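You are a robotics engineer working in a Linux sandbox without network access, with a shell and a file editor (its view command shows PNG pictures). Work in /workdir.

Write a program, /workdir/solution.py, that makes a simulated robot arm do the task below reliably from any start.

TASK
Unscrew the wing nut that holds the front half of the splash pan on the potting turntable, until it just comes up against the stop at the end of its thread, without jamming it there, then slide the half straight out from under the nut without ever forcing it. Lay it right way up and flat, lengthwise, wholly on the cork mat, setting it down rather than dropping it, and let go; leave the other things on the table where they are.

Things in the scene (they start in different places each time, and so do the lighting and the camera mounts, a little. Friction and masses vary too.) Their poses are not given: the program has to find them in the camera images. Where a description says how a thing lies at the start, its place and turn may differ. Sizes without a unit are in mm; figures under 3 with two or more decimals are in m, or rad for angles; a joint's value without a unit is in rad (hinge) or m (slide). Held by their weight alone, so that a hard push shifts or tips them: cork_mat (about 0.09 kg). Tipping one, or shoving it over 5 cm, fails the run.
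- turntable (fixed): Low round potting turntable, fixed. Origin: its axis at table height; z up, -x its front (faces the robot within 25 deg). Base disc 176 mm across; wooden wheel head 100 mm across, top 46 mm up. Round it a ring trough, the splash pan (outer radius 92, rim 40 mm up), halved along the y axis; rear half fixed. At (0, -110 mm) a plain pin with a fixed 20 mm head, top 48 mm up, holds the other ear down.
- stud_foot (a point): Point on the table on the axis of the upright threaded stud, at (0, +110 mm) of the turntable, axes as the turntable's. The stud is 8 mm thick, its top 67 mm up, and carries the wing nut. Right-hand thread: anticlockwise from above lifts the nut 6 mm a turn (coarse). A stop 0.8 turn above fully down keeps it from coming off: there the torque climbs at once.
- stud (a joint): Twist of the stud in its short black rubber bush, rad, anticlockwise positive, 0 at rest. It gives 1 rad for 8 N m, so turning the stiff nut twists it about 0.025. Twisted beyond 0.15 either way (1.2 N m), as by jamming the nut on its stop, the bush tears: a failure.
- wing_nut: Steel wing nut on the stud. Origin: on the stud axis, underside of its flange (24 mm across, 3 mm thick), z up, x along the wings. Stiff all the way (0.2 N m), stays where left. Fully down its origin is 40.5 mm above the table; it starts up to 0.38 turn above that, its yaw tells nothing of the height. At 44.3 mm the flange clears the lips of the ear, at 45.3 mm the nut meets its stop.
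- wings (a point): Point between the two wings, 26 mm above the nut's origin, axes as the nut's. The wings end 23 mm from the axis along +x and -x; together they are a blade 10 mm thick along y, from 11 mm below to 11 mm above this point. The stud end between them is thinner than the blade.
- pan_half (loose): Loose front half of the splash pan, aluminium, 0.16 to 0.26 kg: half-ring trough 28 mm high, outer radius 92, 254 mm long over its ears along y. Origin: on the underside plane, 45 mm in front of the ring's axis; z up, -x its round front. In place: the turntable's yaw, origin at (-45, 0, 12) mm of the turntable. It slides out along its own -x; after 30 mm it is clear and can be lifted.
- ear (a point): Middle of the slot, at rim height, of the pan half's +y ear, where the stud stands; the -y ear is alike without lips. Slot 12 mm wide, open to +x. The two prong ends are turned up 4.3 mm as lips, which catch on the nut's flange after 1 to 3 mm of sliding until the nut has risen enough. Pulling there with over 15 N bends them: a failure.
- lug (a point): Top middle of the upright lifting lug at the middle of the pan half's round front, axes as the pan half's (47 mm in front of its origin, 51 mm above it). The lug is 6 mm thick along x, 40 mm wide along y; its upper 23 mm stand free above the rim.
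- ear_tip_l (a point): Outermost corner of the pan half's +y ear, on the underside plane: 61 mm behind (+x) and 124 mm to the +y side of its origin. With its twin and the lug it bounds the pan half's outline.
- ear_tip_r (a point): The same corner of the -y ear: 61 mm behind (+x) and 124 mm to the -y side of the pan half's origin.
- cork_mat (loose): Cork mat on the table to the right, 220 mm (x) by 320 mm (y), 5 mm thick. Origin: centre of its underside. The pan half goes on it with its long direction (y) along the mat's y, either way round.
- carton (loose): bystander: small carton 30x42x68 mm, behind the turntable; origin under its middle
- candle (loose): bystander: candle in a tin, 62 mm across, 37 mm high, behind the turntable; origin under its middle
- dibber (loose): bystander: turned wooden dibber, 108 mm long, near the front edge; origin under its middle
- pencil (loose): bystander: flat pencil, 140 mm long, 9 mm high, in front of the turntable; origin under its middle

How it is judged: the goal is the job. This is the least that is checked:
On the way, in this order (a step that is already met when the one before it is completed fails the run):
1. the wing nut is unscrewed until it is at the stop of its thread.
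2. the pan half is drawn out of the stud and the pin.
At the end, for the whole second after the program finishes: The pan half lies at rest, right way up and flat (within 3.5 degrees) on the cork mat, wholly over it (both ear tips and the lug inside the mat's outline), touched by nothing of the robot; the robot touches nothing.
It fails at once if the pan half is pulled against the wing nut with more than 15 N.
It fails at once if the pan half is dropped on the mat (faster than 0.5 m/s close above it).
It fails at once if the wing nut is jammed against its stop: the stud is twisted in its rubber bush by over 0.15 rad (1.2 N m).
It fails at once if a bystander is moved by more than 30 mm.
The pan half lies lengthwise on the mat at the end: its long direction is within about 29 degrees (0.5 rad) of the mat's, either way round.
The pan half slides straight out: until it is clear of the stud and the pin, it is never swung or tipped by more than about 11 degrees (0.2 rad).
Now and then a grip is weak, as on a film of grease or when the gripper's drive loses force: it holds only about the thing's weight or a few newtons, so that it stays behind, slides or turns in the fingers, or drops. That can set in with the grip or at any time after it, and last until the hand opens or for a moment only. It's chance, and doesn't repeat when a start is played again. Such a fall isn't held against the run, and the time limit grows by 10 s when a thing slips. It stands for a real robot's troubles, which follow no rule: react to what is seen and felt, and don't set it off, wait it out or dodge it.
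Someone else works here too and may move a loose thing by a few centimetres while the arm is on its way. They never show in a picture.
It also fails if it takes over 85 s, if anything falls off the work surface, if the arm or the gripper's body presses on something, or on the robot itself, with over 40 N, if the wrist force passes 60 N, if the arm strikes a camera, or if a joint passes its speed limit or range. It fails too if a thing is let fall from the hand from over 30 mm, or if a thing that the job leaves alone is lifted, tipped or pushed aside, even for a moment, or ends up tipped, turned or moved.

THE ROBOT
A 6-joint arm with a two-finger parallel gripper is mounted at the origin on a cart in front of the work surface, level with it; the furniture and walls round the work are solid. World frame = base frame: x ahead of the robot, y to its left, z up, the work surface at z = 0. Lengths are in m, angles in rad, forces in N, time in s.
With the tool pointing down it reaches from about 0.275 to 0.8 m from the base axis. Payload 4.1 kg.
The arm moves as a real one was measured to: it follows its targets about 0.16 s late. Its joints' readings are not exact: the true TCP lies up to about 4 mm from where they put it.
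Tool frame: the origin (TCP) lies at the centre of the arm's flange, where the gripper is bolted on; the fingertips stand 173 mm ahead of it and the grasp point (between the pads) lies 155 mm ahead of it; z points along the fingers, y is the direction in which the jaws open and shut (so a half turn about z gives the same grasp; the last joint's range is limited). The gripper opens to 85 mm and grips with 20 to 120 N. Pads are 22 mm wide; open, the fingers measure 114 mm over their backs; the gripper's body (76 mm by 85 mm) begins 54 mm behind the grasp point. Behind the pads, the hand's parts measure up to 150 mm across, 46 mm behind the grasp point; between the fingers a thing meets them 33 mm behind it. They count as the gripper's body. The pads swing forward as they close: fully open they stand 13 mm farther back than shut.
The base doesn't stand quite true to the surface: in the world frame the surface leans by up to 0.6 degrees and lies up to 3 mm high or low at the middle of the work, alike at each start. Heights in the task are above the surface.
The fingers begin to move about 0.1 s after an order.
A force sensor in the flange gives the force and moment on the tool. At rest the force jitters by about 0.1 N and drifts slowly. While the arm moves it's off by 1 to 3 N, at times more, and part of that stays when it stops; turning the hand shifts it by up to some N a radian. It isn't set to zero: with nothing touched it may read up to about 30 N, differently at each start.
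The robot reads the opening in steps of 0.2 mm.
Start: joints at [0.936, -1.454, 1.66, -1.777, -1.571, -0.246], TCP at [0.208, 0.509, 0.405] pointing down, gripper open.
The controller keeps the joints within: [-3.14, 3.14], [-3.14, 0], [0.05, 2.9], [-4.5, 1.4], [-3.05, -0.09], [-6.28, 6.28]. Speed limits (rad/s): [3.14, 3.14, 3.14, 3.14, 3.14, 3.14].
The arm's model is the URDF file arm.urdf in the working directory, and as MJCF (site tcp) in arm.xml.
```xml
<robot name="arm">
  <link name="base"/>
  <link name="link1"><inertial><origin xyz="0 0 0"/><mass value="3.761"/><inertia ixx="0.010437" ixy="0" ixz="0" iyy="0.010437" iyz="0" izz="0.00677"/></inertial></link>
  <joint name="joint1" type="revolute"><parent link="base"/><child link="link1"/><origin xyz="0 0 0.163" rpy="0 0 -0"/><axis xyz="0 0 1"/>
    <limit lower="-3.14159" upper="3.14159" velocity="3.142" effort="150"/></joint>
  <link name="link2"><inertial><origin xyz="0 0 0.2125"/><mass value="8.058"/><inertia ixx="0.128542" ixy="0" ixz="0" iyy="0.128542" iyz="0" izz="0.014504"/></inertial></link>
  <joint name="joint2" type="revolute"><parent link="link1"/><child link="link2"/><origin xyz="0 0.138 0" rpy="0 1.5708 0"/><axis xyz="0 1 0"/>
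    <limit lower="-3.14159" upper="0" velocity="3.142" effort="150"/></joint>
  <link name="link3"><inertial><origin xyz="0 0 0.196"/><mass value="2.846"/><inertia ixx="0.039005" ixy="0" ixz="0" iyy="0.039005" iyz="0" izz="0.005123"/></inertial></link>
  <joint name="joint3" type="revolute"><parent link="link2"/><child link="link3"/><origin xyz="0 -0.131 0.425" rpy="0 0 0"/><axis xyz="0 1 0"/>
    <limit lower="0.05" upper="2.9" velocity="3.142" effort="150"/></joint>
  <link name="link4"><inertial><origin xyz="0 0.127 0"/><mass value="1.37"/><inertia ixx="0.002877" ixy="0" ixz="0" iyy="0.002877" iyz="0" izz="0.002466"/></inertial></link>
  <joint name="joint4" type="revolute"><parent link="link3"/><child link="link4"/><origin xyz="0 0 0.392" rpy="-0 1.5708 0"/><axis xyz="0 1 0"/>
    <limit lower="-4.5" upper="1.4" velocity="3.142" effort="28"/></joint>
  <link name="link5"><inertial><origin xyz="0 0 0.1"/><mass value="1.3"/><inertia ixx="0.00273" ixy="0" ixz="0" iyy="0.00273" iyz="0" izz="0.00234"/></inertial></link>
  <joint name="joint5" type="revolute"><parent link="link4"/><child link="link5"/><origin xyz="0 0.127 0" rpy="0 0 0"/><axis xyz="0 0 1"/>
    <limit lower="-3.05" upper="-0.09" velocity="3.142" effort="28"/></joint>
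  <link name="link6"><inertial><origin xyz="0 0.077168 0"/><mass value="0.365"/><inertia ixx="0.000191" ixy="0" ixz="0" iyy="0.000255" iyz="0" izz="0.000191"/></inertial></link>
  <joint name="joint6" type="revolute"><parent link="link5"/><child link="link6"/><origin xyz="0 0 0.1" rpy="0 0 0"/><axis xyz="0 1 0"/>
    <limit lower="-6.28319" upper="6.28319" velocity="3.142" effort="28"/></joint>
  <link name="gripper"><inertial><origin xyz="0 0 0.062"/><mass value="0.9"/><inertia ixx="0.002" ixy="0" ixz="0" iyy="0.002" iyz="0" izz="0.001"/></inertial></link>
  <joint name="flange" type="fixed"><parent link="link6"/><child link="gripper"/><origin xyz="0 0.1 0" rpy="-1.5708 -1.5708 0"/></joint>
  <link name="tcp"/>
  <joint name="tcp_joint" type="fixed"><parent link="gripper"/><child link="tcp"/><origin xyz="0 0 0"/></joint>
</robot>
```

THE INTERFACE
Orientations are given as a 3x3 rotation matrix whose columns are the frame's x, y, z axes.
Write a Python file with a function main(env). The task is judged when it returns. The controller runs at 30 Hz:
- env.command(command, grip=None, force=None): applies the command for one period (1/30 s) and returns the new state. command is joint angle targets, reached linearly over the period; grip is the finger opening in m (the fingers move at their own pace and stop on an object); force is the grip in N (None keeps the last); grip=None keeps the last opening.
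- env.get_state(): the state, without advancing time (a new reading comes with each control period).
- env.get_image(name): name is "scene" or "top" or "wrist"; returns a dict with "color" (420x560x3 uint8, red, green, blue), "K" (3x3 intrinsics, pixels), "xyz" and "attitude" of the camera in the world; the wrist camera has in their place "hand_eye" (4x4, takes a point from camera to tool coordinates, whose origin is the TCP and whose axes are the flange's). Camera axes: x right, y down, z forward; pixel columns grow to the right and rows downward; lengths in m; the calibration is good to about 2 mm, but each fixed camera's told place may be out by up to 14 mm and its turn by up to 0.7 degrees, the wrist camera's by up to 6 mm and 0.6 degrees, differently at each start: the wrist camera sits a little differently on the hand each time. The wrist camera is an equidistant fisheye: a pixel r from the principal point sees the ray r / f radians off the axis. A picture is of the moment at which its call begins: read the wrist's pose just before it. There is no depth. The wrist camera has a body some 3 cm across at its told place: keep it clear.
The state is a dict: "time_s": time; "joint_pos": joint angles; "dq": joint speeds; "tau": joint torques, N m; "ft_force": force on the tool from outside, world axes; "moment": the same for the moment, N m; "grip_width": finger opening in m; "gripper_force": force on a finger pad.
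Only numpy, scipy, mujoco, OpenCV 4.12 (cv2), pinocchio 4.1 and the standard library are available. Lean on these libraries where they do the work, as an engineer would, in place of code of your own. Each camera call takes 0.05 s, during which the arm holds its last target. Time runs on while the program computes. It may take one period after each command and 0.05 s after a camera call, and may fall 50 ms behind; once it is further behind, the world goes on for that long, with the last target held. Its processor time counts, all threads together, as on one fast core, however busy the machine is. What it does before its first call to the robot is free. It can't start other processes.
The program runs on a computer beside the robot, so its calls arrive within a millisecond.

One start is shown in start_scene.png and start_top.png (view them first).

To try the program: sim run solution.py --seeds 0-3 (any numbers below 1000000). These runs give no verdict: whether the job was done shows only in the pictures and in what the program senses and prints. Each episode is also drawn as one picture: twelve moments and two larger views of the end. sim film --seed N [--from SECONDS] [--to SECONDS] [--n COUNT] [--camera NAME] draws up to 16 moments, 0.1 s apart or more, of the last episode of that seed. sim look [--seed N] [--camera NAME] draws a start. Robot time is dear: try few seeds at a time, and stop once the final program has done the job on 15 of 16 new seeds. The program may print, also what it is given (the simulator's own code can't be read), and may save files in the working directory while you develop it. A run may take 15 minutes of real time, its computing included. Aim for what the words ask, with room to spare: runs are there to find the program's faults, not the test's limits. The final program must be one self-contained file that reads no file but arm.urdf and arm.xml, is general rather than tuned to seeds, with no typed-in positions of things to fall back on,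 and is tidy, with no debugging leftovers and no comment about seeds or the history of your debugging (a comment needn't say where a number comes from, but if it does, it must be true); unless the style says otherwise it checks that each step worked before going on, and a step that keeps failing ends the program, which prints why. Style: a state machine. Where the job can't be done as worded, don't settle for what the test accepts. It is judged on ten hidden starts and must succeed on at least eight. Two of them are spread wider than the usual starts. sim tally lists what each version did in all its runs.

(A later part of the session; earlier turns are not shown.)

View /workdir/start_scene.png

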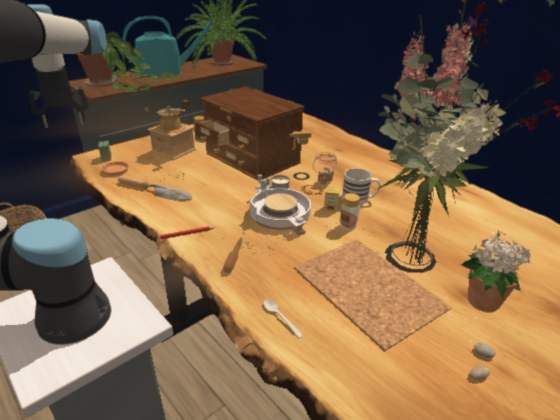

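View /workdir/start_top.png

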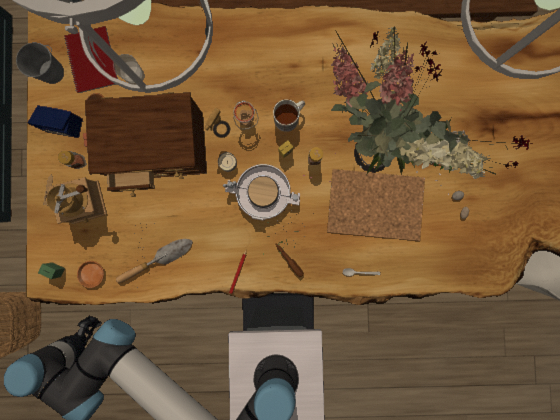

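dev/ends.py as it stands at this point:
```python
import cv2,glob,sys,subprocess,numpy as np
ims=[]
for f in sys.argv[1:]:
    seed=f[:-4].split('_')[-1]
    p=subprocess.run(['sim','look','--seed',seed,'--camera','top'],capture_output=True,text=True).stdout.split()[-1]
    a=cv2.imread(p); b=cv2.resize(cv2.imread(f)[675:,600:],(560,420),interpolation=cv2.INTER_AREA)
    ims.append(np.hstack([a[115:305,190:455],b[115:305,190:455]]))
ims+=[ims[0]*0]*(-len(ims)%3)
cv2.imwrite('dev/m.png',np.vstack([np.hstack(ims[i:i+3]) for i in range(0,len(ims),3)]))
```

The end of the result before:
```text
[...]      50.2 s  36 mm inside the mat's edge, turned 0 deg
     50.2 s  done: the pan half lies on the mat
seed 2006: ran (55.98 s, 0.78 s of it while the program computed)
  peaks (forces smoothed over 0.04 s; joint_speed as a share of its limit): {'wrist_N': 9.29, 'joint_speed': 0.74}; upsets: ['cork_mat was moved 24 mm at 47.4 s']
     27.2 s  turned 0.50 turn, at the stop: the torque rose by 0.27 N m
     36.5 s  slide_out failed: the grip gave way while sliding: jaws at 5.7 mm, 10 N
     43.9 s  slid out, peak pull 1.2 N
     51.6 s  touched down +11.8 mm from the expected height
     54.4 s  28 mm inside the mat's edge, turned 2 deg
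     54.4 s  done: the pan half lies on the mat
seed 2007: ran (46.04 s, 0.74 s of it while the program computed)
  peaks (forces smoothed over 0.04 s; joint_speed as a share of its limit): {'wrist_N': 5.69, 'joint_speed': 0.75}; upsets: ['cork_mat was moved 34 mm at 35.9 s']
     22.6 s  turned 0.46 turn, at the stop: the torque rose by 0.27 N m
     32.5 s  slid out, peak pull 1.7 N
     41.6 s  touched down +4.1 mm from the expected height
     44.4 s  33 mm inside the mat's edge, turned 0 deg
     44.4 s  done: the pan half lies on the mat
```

```bash
cd /workdir; sed -n '/^seed 2006: /,/^seed 2007: /p' dev/g2004-2007.txt | tail -24; grep drawn dev/g2004-2007.txt; sim film --seed 2006 --from 50.4 --to 52.2 --n 6 --camera scene;  sim film --seed 2006 --from 50.8 --to 52.0 --n 4 --camera wrist
```

```text
     27.4 s  grip_pan
     31.9 s  slide_out
     36.5 s  slide_out failed: the grip gave way while sliding: jaws at 5.7 mm, 10 N
     36.5 s  find_pan
     39.0 s  pan half matched 97%, leaning 7.9 deg
     39.0 s  grip_pan
     43.3 s  slide_out
     43.9 s  slid out, peak pull 1.2 N
     43.9 s  lift
     45.3 s  in hand: matched 97%, off by 3.3 mm and 0.9 deg
     45.7 s  carry
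     48.2 s  aim
     48.5 s  in hand: matched 91%, off by 0.6 mm and 0.2 deg
     48.5 s  mat match 0.35, 38 mm from where expected
     48.5 s  set_down
     49.3 s  in hand: matched 92%, off by 0.7 mm and 0.3 deg
     49.3 s  mat match 0.41, 15 mm from where expected
     51.6 s  touched down +11.8 mm from the expected height
     51.9 s  find_pan
     54.4 s  pan half matched 85%, leaning 1.9 deg
     54.4 s  mat match 0.66, 6 mm from where expected
     54.4 s  28 mm inside the mat's edge, turned 2 deg
     54.4 s  done: the pan half lies on the mat
seed 2007: ran (46.04 s, 0.74 s of it while the program computed)
seed 2004 drawn, picture: /workdir/pics/film_53_2004.png
seed 2005 drawn, picture: /workdir/pics/film_53_2005.png
seed 2006 drawn, picture: /workdir/pics/film_53_2006.png
seed 2007 drawn, picture: /workdir/pics/film_53_2007.png
picture: /workdir/pics/part_2_2006.png
picture: /workdir/pics/part_3_2006.png
```

View /workdir/pics/film_53_2006.png

View /workdir/pics/part_2_2006.png

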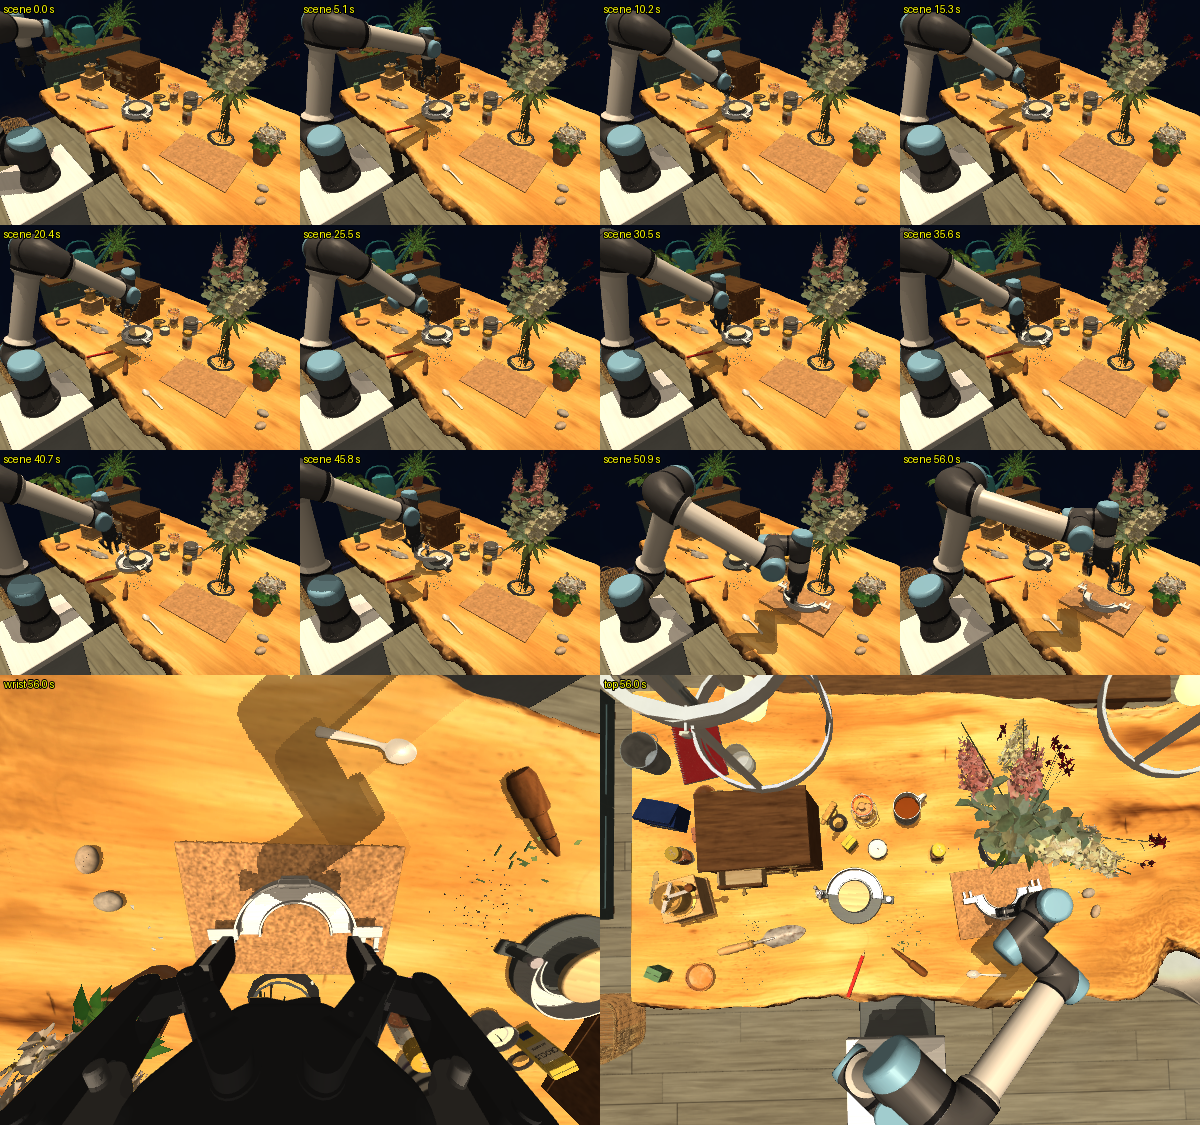

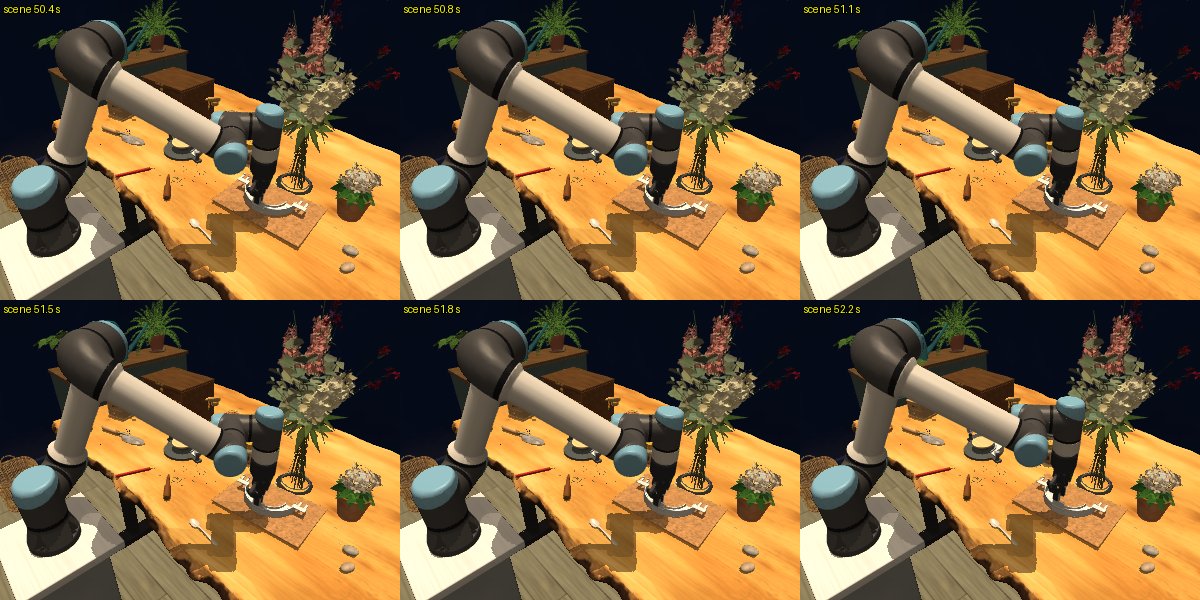

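```bash
cd /workdir; F='seed|peaks|failed|stop|slid |touch|leaning|inside|done|Error'; for r in 2008-2011 2012-2015; do sim run solution.py --seeds $r > dev/g$r.txt; grep -E "$F" dev/g$r.txt | grep -v drawn; done; python3 dev/ends.py $(cat dev/g20*.txt | grep drawn | awk '{print $NF}'); grep -h leaning dev/g200[04]*.txt; sim tally | tail -8; python3 -m pyflakes solution.py 2>&1 | head -3; grep -nE "seed|pickle|dev/" solution.py
```

View /workdir/dev/m.png

```text
seed 2008: ran (58.33 s, 0.72 s of it while the program computed)
  peaks (forces smoothed over 0.04 s; joint_speed as a share of its limit): {'wrist_N': 9.38, 'joint_speed': 0.76}
     35.6 s  turned 0.70 turn, at the stop: the torque rose by 0.28 N m
     45.2 s  slid out, peak pull 2.4 N
     54.0 s  touched down +2.2 mm from the expected height
     56.8 s  pan half matched 89%, leaning 0.6 deg
     56.8 s  34 mm inside the mat's edge, turned 0 deg
     56.8 s  done: the pan half lies on the mat
seed 2009: ran (52.04 s, 0.68 s of it while the program computed)
  peaks (forces smoothed over 0.04 s; joint_speed as a share of its limit): {'wrist_N': 6.77, 'joint_speed': 0.75}; upsets: ['cork_mat was moved 31 mm at 42.3 s']
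     28.8 s  turned 0.58 turn, at the stop: the torque rose by 0.28 N m
     38.8 s  slid out, peak pull 1.4 N
     47.7 s  touched down +4.1 mm from the expected height
     50.5 s  pan half matched 89%, leaning 1.2 deg
     50.5 s  33 mm inside the mat's edge, turned 0 deg
     50.5 s  done: the pan half lies on the mat
seed 2010: ran (60.31 s, 0.64 s of it while the program computed)
  peaks (forces smoothed over 0.04 s; joint_speed as a share of its limit): {'wrist_N': 8.04, 'joint_speed': 0.75}
     35.8 s  turned 0.72 turn, at the stop: the torque rose by 0.30 N m
     41.0 s  grip_pan failed: no firm hold: jaws at 5.9 mm, 4 N
     47.0 s  slid out, peak pull 2.5 N
     56.0 s  touched down +3.4 mm from the expected height
     58.8 s  pan half matched 81%, leaning 0.8 deg
     58.8 s  36 mm inside the mat's edge, turned 0 deg
     58.8 s  done: the pan half lies on the mat
seed 2011: ran (48.93 s, 0.7 s of it while the program computed)
  peaks (forces smoothed over 0.04 s; joint_speed as a share of its limit): {'wrist_N': 6.76, 'joint_speed': 0.74}; upsets: ['cork_mat was moved 30 mm at 39.0 s']
     26.9 s  turned 0.46 turn, at the stop: the torque rose by 0.28 N m
     36.0 s  slid out, peak pull 1.6 N
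     44.6 s  touched down +2.2 mm from the expected height
     47.4 s  pan half matched 86%, leaning 0.7 deg
     47.4 s  36 mm inside the mat's edge, turned 0 deg
     47.4 s  done: the pan half lies on the mat
seed 2012: ran (57.06 s, 0.72 s of it while the program computed)
  peaks (forces smoothed over 0.04 s; joint_speed as a share of its limit): {'wrist_N': 6.13, 'joint_speed': 0.76}
     35.1 s  turned 0.65 turn, at the stop: the torque rose by 0.28 N m
     44.1 s  slid out, peak pull 1.8 N
     52.7 s  touched down +2.9 mm from the expected height
     55.5 s  pan half matched 89%, leaning 0.8 deg
     55.5 s  32 mm inside the mat's edge, turned 2 deg
     55.5 s  done: the pan half lies on the mat
seed 2013: ran (53.61 s, 0.71 s of it while the program computed)
  peaks (forces smoothed over 0.04 s; joint_speed as a share of its limit): {'wrist_N': 7.83, 'joint_speed': 0.76}; upsets: ['cork_mat was moved 24 mm at 43.3 s']
     31.9 s  turned 0.66 turn, at the stop: the torque rose by 0.28 N m
     41.3 s  slid out, peak pull 1.6 N
     49.2 s  touched down +1.3 mm from the expected height
     52.0 s  pan half matched 87%, leaning 0.6 deg
     52.0 s  35 mm inside the mat's edge, turned -1 deg
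     52.0 s  done: the pan half lies on the mat
seed 2014: ran (60.13 s, 0.62 s of it while the program computed)
  peaks (forces smoothed over 0.04 s; joint_speed as a share of its limit): {'wrist_N': 5.25, 'joint_speed': 0.74}; upsets: ['cork_mat was moved 28 mm at 50.1 s']
     38.2 s  turned 0.78 turn, at the stop: the torque rose by 0.28 N m
     47.2 s  slid out, peak pull 2.3 N
     55.8 s  touched down +3.4 mm from the expected height
     58.6 s  pan half matched 88%, leaning 0.9 deg
     58.6 s  36 mm inside the mat's edge, turned 0 deg
     58.6 s  done: the pan half lies on the mat
seed 2015: ran (62.13 s, 0.7 s of it while the program computed)
  peaks (forces smoothed over 0.04 s; joint_speed as a share of its limit): {'wrist_N': 7.34, 'joint_speed': 0.75}; upsets: ['cork_mat was moved 31 mm at 51.6 s']
     39.1 s  turned 0.81 turn, at the stop: the torque rose by 0.28 N m
     43.5 s  grip_pan failed: no firm hold: jaws at 5.9 mm, 8 N
     49.5 s  slid out, peak pull 1.2 N
     57.8 s  touched down +1.5 mm from the expected height
     60.6 s  pan half matched 88%, leaning 0.6 deg
     60.6 s  35 mm inside the mat's edge, turned -0 deg
     60.6 s  done: the pan half lies on the mat
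     57.4 s  pan half matched 84%, leaning 1.2 deg
     58.5 s  pan half matched 88%, leaning 0.9 deg
     58.8 s  pan half matched 89%, leaning 0.7 deg
     52.6 s  pan half matched 87%, leaning 0.7 deg
     52.5 s  pan half matched 88%, leaning 1.0 deg
     50.2 s  pan half matched 85%, leaning 0.9 deg
     39.0 s  pan half matched 97%, leaning 7.9 deg
     54.4 s  pan half matched 85%, leaning 1.9 deg
     44.4 s  pan half matched 85%, leaning 0.7 deg
version 10, dev/run.py: 1 runs, on seeds 9; peak wrist force 8 N, highest fall 4 mm, largest shift of a thing to be left alone 3 mm
version 11, dev/run.py: 1 runs, on seeds 39; peak wrist force 55 N, highest fall 0 mm, largest shift of a thing to be left alone 0 mm
version 12, dev/run.py: 1 runs, on seeds 8; peak wrist force 6 N, highest fall 10 mm, largest shift of a thing to be left alone 0 mm
version 13, dev/run.py: 1 runs, on seeds 10; peak wrist force 7 N, highest fall 22 mm, largest shift of a thing to be left alone 3 mm
version 14, dev/run.py: 1 runs, on seeds 12; peak wrist force 9 N, highest fall 0 mm, largest shift of a thing to be left alone 0 mm
version 15, solution.py: 16 runs, on seeds 1000-1015; peak wrist force 11 N, highest fall 0 mm, largest shift of a thing to be left alone 13 mm
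version 16, dev/run.py: 1 runs, on seeds 1013; peak wrist force 4 N, highest fall 0 mm, largest shift of a thing to be left alone 0 mm
version 17, solution.py as it stands: 16 runs, on seeds 2000-2015; peak wrist force 9 N, highest fall 1 mm, largest shift of a thing to be left alone 0 mm
```

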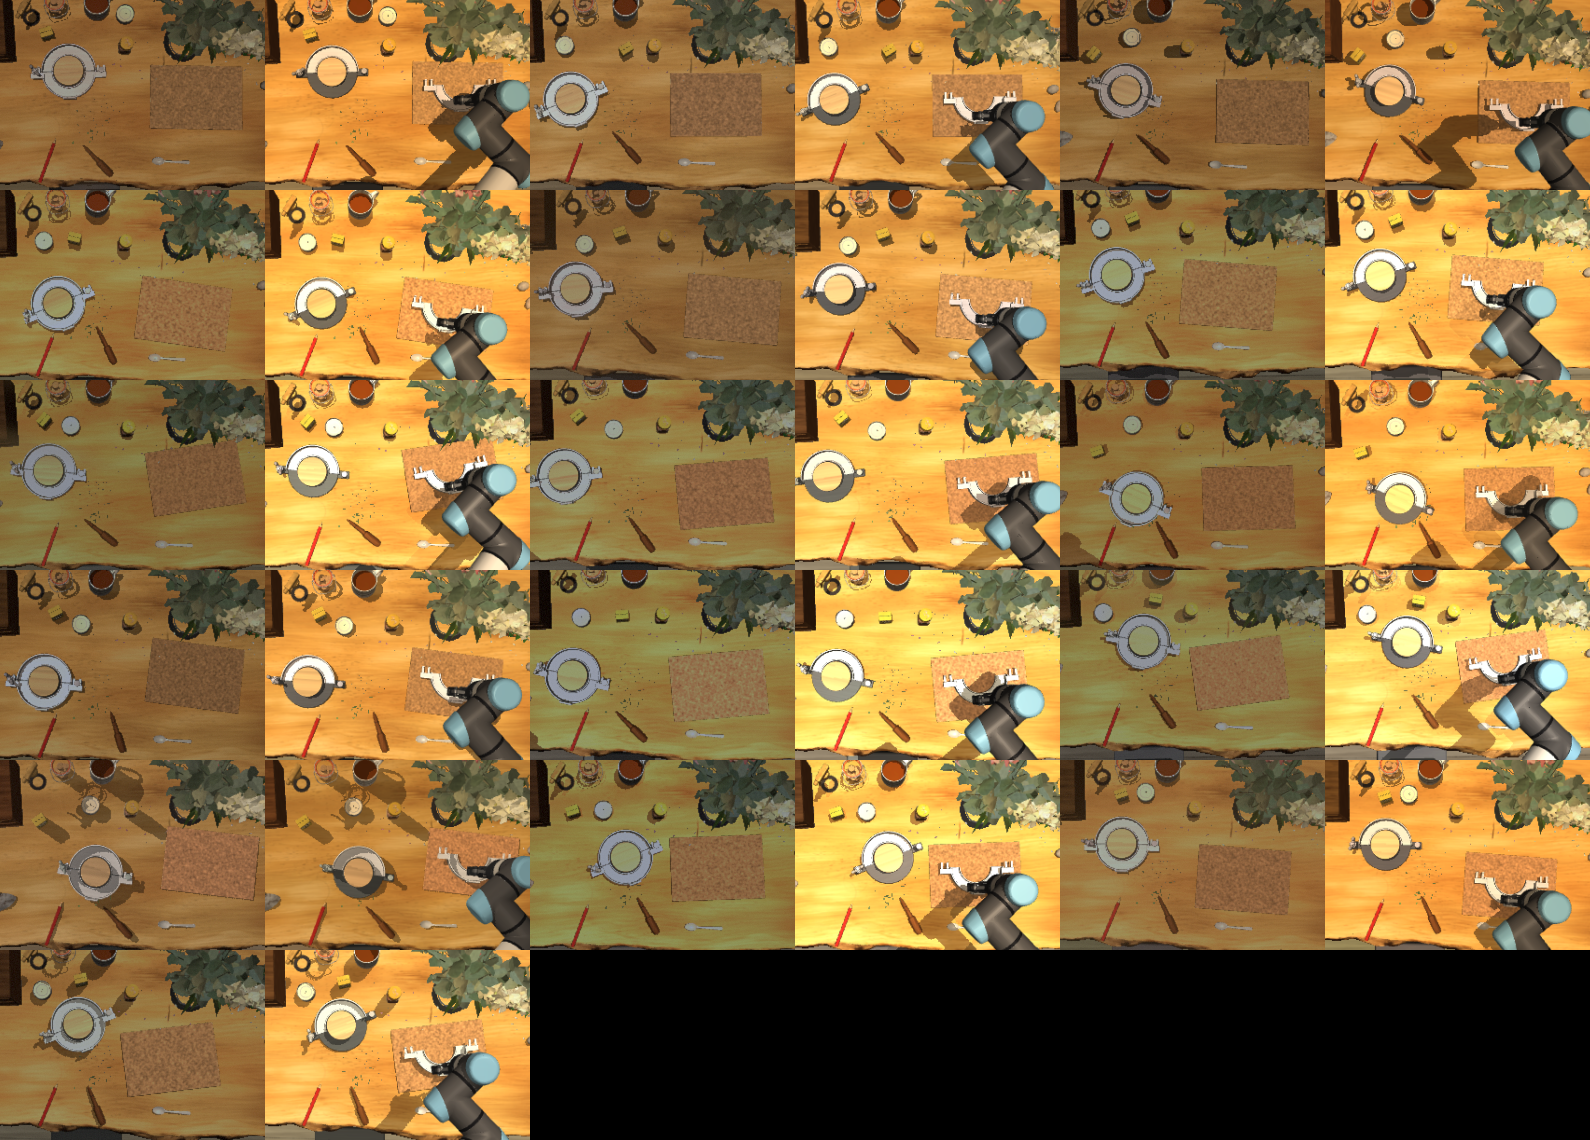

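```bash
cd /workdir; sim tally | cut -c1-200 | head -12; python3 - <<'E'
import cv2,glob,subprocess,numpy as np
ims=[]
for seed in (1002,1006,1009,1013):
    f=glob.glob(f'pics/film_[34][0-4,6]_{seed}.png')[0]
    p=subprocess.run(['sim','look','--seed',str(seed),'--camera','top'],capture_output=True,text=True).stdout.split()[-1]
    a=cv2.imread(p); b=cv2.resize(cv2.imread(f)[675:,600:],(560,420),interpolation=cv2.INTER_AREA)
    ims.append(np.vstack([cv2.resize(o[150:300,200:340],None,fx=3,fy=3,interpolation=cv2.INTER_CUBIC) for o in (a,b)]))
cv2.imwrite('dev/m.png',np.hstack(ims))
E
sim film --seed 1002 --from 42.4 --to 46.2 --n 12 --camera wrist
```

View /workdir/dev/m.png

```text
versions 1-5: 11 runs
version 6, dev/run.py: 4 runs, on seeds 5,24,27-28; peak wrist force 29 N, highest fall 0 mm, largest shift of a thing to be left alone 0 mm
version 7, dev/run.py: 2 runs, on seeds 6,28; peak wrist force 19 N, highest fall 0 mm, largest shift of a thing to be left alone 0 mm
version 8, dev/run.py: 3 runs, on seeds 28,119,150; peak wrist force 41 N, highest fall 0 mm, largest shift of a thing to be left alone 0 mm
version 9, dev/run.py: 3 runs, on seeds 28,119,150; peak wrist force 9 N, highest fall 0 mm, largest shift of a thing to be left alone 0 mm
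version 10, dev/run.py: 1 runs, on seeds 9; peak wrist force 8 N, highest fall 4 mm, largest shift of a thing to be left alone 3 mm
version 11, dev/run.py: 1 runs, on seeds 39; peak wrist force 55 N, highest fall 0 mm, largest shift of a thing to be left alone 0 mm
version 12, dev/run.py: 1 runs, on seeds 8; peak wrist force 6 N, highest fall 10 mm, largest shift of a thing to be left alone 0 mm
version 13, dev/run.py: 1 runs, on seeds 10; peak wrist force 7 N, highest fall 22 mm, largest shift of a thing to be left alone 3 mm
version 14, dev/run.py: 1 runs, on seeds 12; peak wrist force 9 N, highest fall 0 mm, largest shift of a thing to be left alone 0 mm
version 15, solution.py: 16 runs, on seeds 1000-1015; peak wrist force 11 N, highest fall 0 mm, largest shift of a thing to be left alone 13 mm
version 16, dev/run.py: 1 runs, on seeds 1013; peak wrist force 4 N, highest fall 0 mm, largest shift of a thing to be left alone 0 mm
picture: /workdir/pics/part_4_1002.png
```

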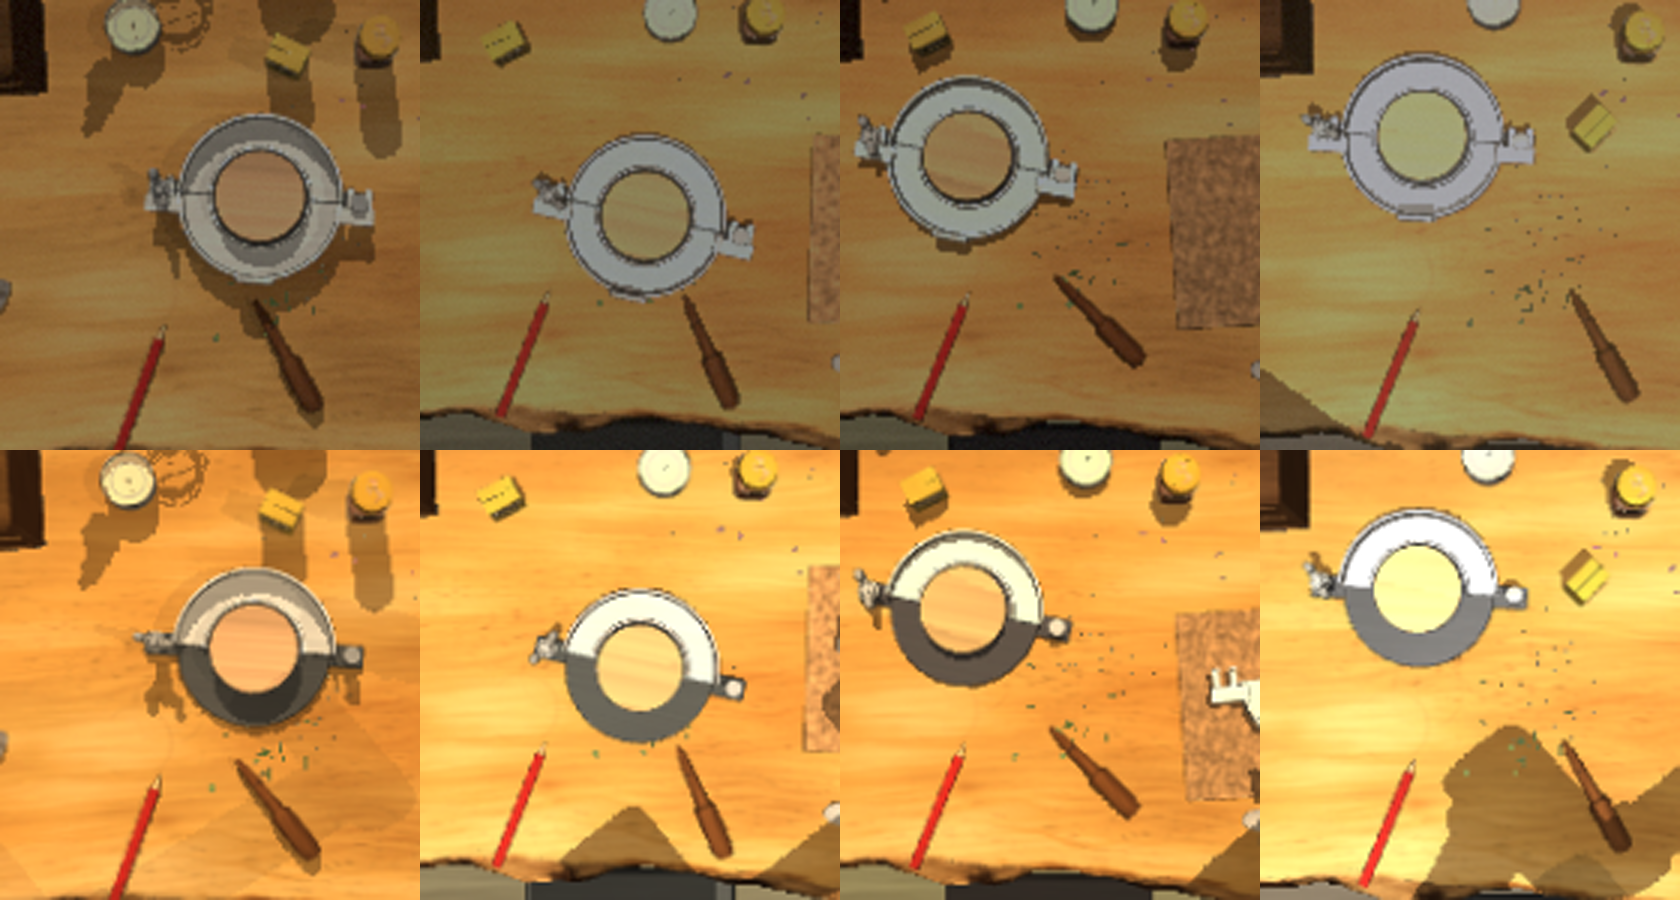

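```bash
cd /workdir; sim film --seed 1002 --from 41.8 --to 45.1 --n 12 --camera scene
```

View /workdir/pics/part_4_1002.png

```text
picture: /workdir/pics/part_5_1002.png
```

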